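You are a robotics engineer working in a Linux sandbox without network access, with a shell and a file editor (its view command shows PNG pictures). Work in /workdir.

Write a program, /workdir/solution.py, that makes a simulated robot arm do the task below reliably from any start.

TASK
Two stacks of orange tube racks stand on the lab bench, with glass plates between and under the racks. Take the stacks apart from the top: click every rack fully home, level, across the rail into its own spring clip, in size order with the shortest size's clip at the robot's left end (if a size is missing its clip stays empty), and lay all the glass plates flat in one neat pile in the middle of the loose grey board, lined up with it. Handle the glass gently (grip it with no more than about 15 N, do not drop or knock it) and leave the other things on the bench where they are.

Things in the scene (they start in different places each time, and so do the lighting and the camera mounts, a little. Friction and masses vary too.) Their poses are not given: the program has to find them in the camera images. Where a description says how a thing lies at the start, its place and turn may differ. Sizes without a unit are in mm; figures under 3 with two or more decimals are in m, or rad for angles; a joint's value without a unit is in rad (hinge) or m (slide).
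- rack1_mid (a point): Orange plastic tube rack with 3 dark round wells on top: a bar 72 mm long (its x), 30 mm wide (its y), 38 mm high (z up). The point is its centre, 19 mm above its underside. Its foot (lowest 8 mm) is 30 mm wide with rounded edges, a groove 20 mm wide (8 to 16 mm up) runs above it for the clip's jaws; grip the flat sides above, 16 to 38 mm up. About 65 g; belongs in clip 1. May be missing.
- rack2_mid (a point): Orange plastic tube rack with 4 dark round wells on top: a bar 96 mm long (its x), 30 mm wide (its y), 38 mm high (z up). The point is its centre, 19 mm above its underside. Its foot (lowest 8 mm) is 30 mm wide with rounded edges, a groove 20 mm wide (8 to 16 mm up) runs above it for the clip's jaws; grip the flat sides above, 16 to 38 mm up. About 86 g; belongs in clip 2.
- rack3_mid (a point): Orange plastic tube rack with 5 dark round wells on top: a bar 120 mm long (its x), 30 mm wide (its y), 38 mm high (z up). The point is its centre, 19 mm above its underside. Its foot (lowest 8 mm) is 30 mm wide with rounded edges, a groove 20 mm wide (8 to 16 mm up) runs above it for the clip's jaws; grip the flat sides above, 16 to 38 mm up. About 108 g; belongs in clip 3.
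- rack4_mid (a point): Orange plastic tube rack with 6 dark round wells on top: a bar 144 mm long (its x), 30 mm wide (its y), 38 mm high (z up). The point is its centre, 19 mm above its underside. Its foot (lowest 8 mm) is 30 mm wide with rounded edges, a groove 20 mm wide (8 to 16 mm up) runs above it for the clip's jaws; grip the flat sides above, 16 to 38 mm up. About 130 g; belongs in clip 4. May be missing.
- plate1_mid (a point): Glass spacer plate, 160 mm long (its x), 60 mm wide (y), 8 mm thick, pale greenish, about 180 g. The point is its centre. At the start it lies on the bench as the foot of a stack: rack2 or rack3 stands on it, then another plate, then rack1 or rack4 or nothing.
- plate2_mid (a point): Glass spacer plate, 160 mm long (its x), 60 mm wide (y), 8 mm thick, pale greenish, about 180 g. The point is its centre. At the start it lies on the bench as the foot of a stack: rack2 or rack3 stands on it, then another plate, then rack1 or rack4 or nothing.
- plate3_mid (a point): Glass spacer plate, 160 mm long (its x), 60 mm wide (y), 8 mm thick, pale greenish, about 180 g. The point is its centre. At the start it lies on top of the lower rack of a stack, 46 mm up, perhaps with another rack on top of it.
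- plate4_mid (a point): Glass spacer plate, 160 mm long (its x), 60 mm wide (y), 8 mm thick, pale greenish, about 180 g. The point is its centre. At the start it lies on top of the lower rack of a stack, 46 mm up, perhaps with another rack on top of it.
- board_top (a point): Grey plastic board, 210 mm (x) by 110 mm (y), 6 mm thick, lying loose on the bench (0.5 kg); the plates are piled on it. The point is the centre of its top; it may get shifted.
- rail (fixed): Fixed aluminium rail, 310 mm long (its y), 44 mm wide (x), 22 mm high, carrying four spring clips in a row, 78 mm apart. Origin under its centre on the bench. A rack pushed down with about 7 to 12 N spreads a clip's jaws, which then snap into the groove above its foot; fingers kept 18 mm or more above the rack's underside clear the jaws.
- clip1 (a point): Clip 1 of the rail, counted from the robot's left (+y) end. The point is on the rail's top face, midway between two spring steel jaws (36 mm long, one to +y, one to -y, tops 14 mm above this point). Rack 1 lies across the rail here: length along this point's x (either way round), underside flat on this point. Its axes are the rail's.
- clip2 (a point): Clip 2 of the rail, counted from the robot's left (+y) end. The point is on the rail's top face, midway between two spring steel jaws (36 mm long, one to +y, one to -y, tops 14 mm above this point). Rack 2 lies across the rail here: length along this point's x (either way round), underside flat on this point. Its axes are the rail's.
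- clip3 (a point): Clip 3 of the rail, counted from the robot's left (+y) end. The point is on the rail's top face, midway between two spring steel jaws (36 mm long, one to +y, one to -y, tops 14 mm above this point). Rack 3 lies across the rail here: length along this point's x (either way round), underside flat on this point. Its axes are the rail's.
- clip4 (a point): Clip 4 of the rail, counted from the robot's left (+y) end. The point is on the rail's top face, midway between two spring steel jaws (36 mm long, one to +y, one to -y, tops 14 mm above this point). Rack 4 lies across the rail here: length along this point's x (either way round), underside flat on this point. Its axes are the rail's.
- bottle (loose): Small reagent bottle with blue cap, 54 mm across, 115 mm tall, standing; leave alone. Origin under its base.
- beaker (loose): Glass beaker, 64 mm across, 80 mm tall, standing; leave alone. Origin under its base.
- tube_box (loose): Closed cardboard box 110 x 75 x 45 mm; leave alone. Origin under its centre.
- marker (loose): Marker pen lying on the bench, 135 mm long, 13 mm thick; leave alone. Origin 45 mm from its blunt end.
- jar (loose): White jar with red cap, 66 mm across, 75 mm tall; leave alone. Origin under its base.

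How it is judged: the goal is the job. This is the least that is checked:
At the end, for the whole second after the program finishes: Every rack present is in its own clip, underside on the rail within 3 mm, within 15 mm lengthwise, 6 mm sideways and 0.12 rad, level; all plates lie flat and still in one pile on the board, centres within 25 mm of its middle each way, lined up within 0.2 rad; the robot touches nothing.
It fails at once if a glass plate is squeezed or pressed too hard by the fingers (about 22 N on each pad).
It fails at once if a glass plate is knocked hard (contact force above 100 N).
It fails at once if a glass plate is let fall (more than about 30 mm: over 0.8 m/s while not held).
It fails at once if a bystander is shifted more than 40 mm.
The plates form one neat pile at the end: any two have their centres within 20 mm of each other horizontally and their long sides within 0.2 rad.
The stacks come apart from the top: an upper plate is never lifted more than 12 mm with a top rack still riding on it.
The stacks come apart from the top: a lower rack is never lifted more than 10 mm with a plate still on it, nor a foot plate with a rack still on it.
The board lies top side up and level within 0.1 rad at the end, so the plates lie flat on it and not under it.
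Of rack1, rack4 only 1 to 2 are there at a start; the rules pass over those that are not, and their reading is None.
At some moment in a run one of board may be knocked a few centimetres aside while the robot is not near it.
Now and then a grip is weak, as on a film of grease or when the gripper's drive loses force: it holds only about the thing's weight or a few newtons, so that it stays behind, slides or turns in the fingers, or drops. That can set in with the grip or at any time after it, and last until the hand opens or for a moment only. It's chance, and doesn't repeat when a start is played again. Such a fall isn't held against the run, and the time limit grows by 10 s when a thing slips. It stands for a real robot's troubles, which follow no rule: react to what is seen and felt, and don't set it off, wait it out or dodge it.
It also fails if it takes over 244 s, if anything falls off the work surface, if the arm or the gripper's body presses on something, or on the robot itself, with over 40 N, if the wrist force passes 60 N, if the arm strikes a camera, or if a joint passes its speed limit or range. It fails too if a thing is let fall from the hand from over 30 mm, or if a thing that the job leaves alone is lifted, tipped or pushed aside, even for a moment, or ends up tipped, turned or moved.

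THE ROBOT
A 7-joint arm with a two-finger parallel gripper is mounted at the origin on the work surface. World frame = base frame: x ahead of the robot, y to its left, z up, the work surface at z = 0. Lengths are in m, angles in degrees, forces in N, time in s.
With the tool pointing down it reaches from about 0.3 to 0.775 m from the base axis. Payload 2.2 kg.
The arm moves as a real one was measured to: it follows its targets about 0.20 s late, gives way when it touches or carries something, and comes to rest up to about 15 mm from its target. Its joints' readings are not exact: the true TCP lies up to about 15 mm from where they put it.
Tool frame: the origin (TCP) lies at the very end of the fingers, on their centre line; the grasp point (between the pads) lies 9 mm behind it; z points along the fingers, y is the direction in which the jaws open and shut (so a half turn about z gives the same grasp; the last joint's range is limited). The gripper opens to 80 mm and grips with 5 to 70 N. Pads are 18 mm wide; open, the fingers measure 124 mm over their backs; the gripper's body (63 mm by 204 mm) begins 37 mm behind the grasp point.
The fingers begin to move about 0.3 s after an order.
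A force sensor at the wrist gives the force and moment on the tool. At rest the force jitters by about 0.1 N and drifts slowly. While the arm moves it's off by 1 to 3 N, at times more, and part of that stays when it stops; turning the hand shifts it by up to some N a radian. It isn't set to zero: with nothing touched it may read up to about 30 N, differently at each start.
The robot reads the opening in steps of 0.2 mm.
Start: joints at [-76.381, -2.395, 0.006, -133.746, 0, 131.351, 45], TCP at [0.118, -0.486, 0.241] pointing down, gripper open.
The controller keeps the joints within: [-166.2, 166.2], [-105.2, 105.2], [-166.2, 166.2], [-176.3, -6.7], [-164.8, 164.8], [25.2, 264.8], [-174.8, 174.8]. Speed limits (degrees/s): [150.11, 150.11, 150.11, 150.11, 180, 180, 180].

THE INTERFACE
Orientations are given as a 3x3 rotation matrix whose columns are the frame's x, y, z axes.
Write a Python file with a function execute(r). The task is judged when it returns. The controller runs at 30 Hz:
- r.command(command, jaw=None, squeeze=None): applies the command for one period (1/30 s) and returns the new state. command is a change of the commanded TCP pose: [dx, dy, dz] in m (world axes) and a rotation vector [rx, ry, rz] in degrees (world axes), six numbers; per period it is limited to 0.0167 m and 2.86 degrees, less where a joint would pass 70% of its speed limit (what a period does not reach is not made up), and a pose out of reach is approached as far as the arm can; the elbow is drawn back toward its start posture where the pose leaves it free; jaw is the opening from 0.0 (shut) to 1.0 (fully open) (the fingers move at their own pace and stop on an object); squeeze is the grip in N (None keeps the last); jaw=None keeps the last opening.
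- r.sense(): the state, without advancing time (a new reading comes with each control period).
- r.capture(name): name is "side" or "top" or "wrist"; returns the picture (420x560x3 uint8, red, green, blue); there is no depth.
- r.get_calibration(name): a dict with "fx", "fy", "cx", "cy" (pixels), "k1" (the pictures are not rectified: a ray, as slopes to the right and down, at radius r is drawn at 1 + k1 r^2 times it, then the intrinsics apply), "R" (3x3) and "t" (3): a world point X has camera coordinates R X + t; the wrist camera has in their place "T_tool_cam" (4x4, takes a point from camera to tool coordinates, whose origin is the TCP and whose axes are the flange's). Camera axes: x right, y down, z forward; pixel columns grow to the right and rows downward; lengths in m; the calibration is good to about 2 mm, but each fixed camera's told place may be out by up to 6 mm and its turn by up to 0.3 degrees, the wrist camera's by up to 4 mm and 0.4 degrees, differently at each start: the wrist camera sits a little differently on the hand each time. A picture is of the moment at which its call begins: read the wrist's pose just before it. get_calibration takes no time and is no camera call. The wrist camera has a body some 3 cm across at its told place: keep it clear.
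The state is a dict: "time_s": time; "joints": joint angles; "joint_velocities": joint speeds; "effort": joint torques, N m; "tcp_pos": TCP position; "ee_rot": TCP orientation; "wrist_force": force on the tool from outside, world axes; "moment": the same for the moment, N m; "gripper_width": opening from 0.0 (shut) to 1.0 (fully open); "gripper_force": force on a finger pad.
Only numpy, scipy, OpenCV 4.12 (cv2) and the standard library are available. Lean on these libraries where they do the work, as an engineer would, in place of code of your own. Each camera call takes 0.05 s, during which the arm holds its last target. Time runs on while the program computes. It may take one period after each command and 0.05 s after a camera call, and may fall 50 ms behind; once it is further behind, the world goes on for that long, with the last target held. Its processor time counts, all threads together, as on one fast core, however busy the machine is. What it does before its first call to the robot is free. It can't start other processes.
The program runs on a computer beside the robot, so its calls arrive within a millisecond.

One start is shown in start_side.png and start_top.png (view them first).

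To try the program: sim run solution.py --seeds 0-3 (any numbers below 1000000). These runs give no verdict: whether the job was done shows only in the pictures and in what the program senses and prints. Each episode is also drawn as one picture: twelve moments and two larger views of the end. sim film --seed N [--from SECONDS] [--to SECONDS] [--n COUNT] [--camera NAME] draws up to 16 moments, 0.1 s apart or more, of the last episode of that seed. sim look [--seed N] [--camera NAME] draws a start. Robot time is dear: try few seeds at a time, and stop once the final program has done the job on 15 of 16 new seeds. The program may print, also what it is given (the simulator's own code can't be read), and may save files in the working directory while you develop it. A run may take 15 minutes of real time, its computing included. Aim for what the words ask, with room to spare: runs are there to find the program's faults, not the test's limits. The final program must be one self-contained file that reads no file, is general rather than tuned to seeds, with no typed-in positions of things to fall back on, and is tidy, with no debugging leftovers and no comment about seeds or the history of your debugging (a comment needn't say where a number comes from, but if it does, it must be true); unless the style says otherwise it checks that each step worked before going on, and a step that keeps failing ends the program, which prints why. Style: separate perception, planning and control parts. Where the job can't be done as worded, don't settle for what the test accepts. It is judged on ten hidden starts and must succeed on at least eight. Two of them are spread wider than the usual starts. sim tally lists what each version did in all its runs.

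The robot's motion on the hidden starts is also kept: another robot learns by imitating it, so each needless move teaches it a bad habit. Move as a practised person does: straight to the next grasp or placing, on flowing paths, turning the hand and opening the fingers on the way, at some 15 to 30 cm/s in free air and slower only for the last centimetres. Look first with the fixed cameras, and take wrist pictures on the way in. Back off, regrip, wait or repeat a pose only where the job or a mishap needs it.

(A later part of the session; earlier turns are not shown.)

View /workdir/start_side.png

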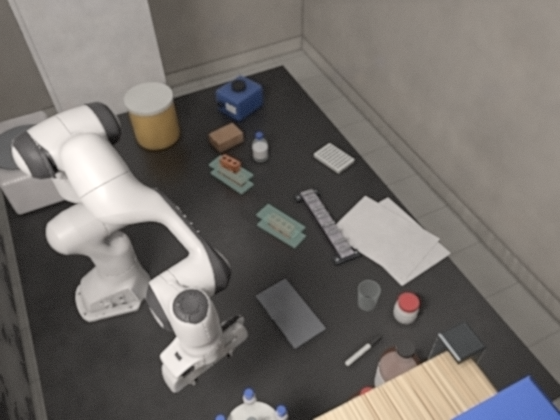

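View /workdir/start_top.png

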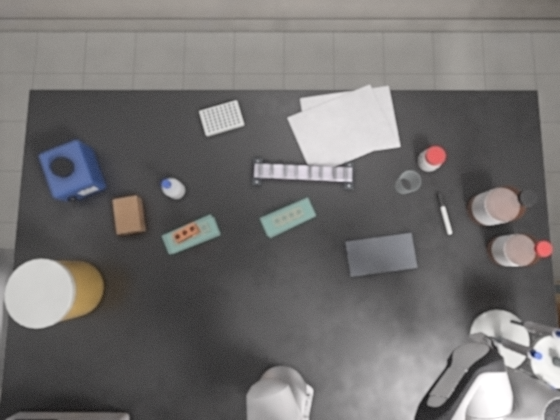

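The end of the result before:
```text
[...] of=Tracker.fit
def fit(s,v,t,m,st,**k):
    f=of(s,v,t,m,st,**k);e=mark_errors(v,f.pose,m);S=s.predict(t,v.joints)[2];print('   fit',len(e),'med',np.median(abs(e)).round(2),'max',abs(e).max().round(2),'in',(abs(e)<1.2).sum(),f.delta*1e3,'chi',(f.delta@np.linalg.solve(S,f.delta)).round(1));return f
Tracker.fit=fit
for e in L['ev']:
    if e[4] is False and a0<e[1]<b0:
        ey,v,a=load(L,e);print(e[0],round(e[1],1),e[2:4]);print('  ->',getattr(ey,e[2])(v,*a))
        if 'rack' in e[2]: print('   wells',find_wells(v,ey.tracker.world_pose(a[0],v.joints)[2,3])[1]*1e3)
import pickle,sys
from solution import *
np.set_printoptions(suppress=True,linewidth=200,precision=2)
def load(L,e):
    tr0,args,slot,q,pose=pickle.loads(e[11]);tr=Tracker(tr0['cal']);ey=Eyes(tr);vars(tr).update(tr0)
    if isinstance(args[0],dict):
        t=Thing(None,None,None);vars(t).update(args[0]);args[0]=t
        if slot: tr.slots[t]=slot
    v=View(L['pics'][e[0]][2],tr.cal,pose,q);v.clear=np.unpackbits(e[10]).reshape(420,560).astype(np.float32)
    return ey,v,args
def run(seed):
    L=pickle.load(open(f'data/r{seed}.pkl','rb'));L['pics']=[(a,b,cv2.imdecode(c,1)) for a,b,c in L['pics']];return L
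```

View /workdir/pics/film_60_33.png

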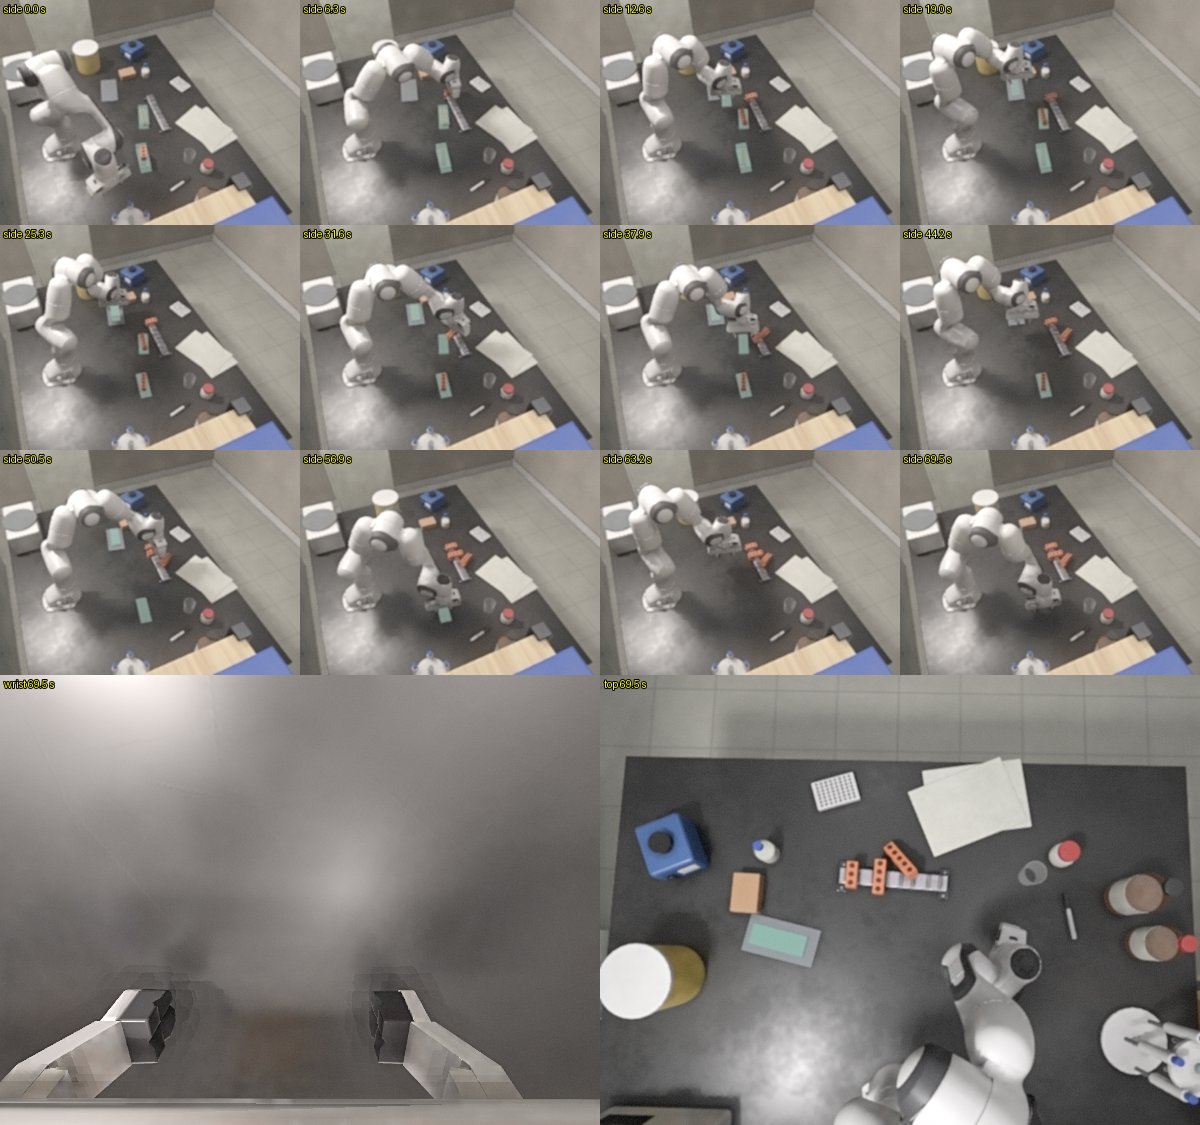

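View /workdir/pics/film_58_6.png

View /workdir/pics/film_59_8.png

```bash
cd /workdir && sed -n 325,352p src/b_percep.py; cat t10.py; cat lib.py; ls pics | grep film; sim run --help; sim film --help
```

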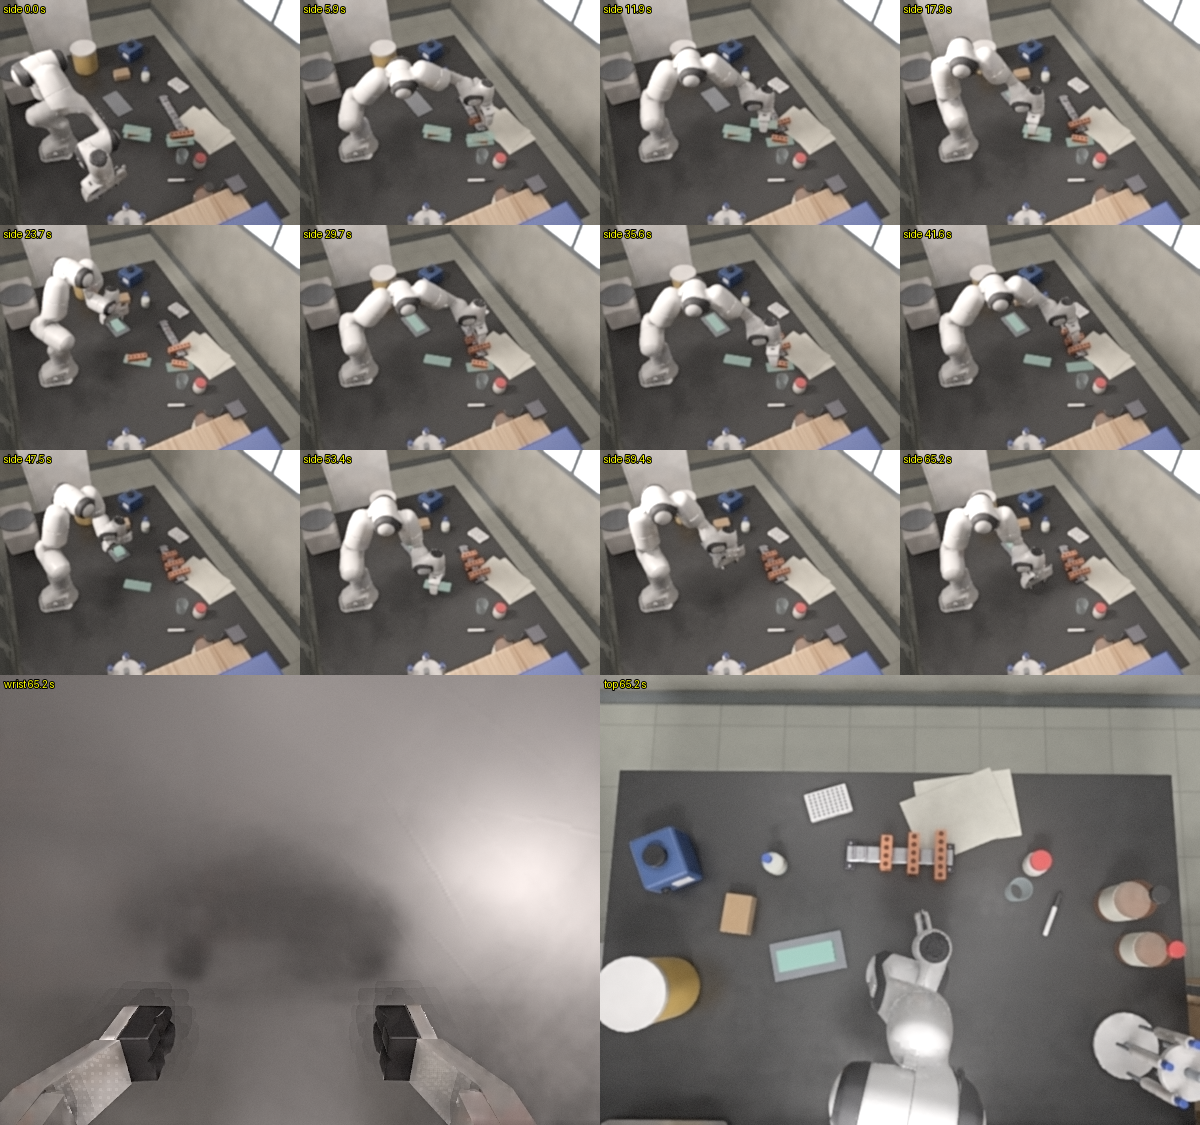

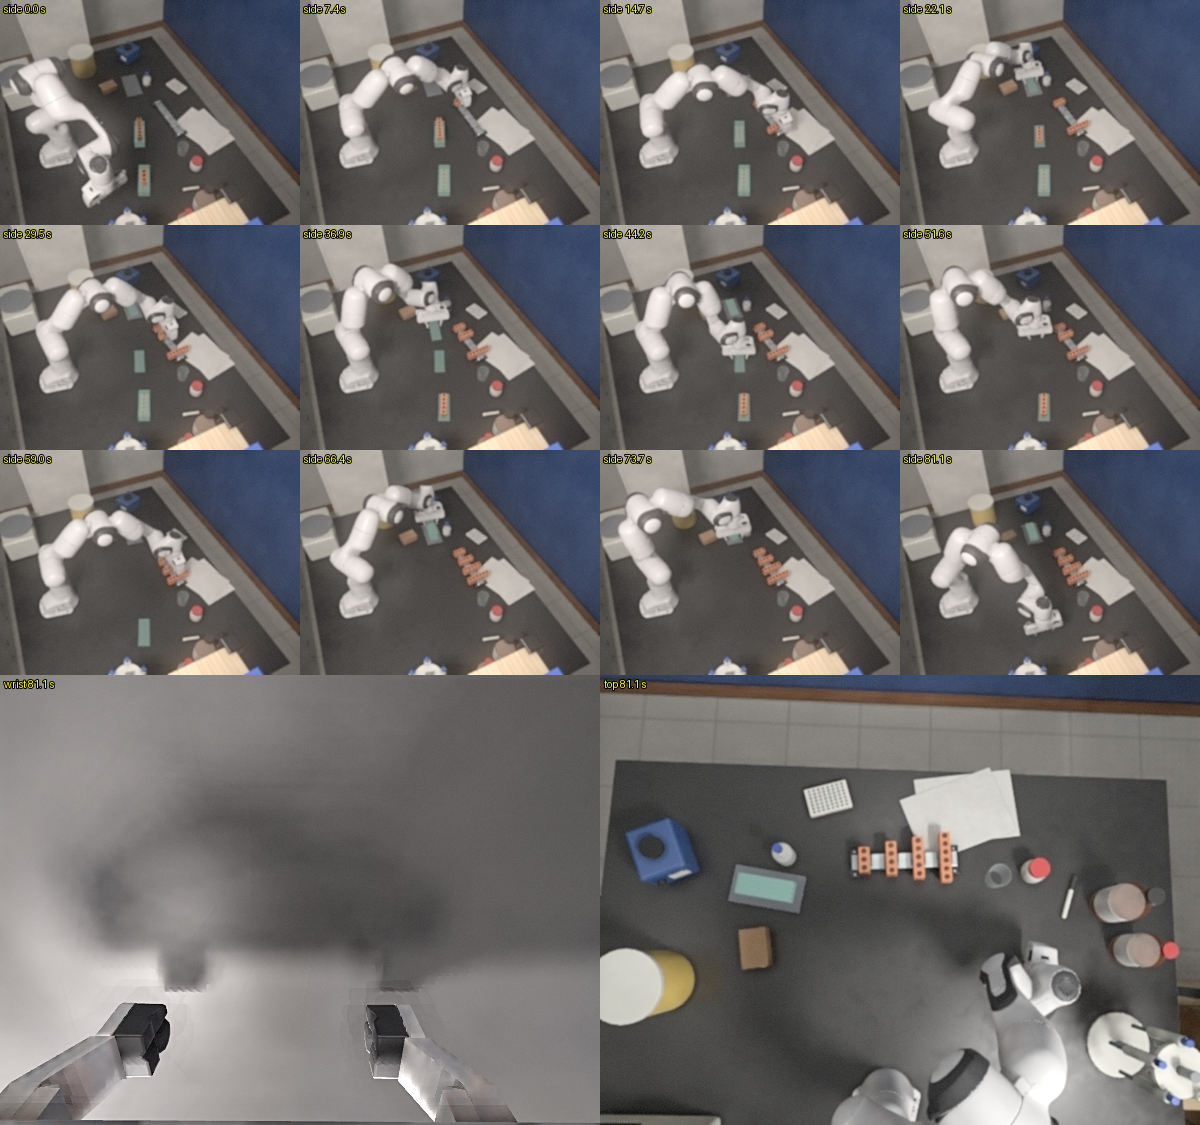

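```text
    a, b, c = slope[i, k], slope[i, k + 1], slope[i, k + 2]
    offset = k - reach + 0.5 * (a - c) / np.minimum(a - 2 * b + c, -1e-6)
    in_view = sample(view.clear, line).min(axis=1) > 0.99
    good = in_view & peak[i, k] & (b > contrast)
    return Marks(edges.points[good], (uv + offset[:, None] * normals)[good], normals[good]), in_view.sum()


def mark_errors(view, pose, marks):
    return ((view.project(apply(pose, marks.points)) - marks.pixels) * marks.normals).sum(axis=1)


def find_wells(view, z):
    """Pixels and diameters of the round dark holes in orange faces, taken as lying level at height z."""
    orange = np.clip(-view.blue, 0, 255).astype(np.uint8)
    level = cv2.morphologyEx(cv2.blur(orange, (3, 3)), cv2.MORPH_CLOSE, np.ones((91, 91), np.uint8))
    mask = ((orange > level // 2) & (level > 35)).astype(np.uint8)
    contours, tree = cv2.findContours(mask, cv2.RETR_CCOMP, cv2.CHAIN_APPROX_NONE)
    centres, sizes = [], []
    for contour, (_, _, _, parent) in zip(contours, tree[0] if contours else []):
        if parent >= 0 and len(contour) > 30:
            rim = (1000 * view.to_plane(contour[:, 0], z)[:, :2]).astype(np.float32)
            centre, (short, long), _ = cv2.fitEllipse(rim)
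            if short > 0.7 * long and abs(cv2.contourArea(rim) / (np.pi / 4 * short * long) - 1) < 0.06:
                centres.append([centre[0] / 1000, centre[1] / 1000, z])
                sizes.append((short + long) / 2000)
    return np.reshape(centres, (-1, 3)), np.array(sizes)


from solution import *
import pickle,time
for s in range(48):
    d=pickle.load(open(f'data/s{s}.pkl','rb'));vs=View(d['top'],d['ctop']),View(d['side'],d['cside'])
    rail,board,st=survey_rail(vs),survey_board(vs),survey_stacks(vs)
    by=survey_bystanders(vs,[rail,board]+[k[0] for k in st])
    for order in ((2,3),(3,2)):
        import copy
        sc=Scene(rail,board,copy.deepcopy(st),by);hand=np.array([.12,-.49,.24,-1.33,0,0]);o=[];tm=0;worst=0
        while any(sc.stacks):
            t0=time.process_time();p=plan_step(sc,hand);tm=max(tm,time.process_time()-t0)
            k=sc.stacks[p.stack];t=k.pop()
            if len(k)==2:k[1].identify(order[p.stack])
            t.pose=sc.destinations(t,len(sc.pile))[0];(sc.pile if t.kind=='plate' else sc.clipped).append(t)
            T=t.pose@grasp_frame(t.kind,p.grasp,p.place_turned);hand=hand_coordinates(T,wrist_yaw(T)[0])
            o.append('AB'[p.stack]+(f'({p.grasp.shift*1e3:.0f},{np.degrees(p.grasp.lean):.0f},c{p.cost:.0f})' if any(p.grasp) or p.cost>3 else ''))
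        print(s,' '.join(o),round(tm,2),end='  ||  ')
    print()
import numpy as np,cv2,pickle
def proj(c,X,R=None,t=None):
    R=c['R'] if R is None else R; t=c['t'] if t is None else t
    P=X@R.T+t; u=P[...,:2]/P[...,2:]; u=u*(1+c['k1']*(u**2).sum(-1,keepdims=True))
    return u*[c['fx'],c['fy']]+[c['cx'],c['cy']]
def back(c,uv,z):
    u=(np.array(uv,float)-[c['cx'],c['cy']])/[c['fx'],c['fy']]
    d=c['R'].T@np.r_[u,1]; o=-c['R'].T@c['t']; return o+d*(z-o[2])/d[2]
def grid(l,c):
    l=list(l)
    while len(l)%c: l.append(np.zeros_like(l[0]))
    return np.vstack([np.hstack(l[i:i+c]) for i in range(0,len(l),c)])
def plot(t,ys,title='',w=1900,h=210,lim=None):
    im=np.full((h,w,3),255,np.uint8);ys=[np.asarray(y) for y in ys]
    lo,hi=lim or (min(y.min() for y in ys),max(y.max() for y in ys))
    X=(np.asarray(t)-t[0])/(t[-1]-t[0])*(w-1);Y=lambda y:(hi-y)/(hi-lo+1e-9)*(h-10)+5
    st=1 if t[-1]-t[0]<45 else 5
    for k in range(int(np.ceil(t[0]/st))*st,int(t[-1])+1,st):
        x=int((k-t[0])/(t[-1]-t[0])*(w-1));cv2.line(im,(x,0),(x,h),(230,230,230));cv2.putText(im,str(k),(x,h-4),0,.4,(0,0,0))
    cv2.line(im,(0,int(Y(0))),(w,int(Y(0))),(150,150,150));cv2.line(im,(0,h-1),(w,h-1),(0,0,0))
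    for y,c in zip(ys,[(0,0,220),(0,150,0),(220,0,0),(0,0,0),(200,0,200)]): cv2.polylines(im,[np.int32(np.c_[X,Y(y)]*16)],False,c,1,cv2.LINE_AA,4)
    cv2.putText(im,'%s [%.2f %.2f]'%(title,lo,hi),(5,15),0,.5,(0,0,0));return im
film_18_0.png
film_51_3.png
film_52_3.png
film_53_3.png
film_54_3.png
film_55_0.png
film_56_1.png
film_57_2.png
film_58_6.png
film_59_8.png
film_60_33.png
usage: sim run [-h] [--seeds SEEDS] [--film] program

positional arguments:
  program

options:
  -h, --help     show this help message and exit
  --seeds SEEDS
  --film
usage: sim film [-h] [--seed SEED] [--from START] [--to STOP] [--n N]
                [--camera CAMERA]

options:
  -h, --help       show this help message and exit
  --seed SEED
  --from START
  --to STOP
  --n N
  --camera CAMERA
```

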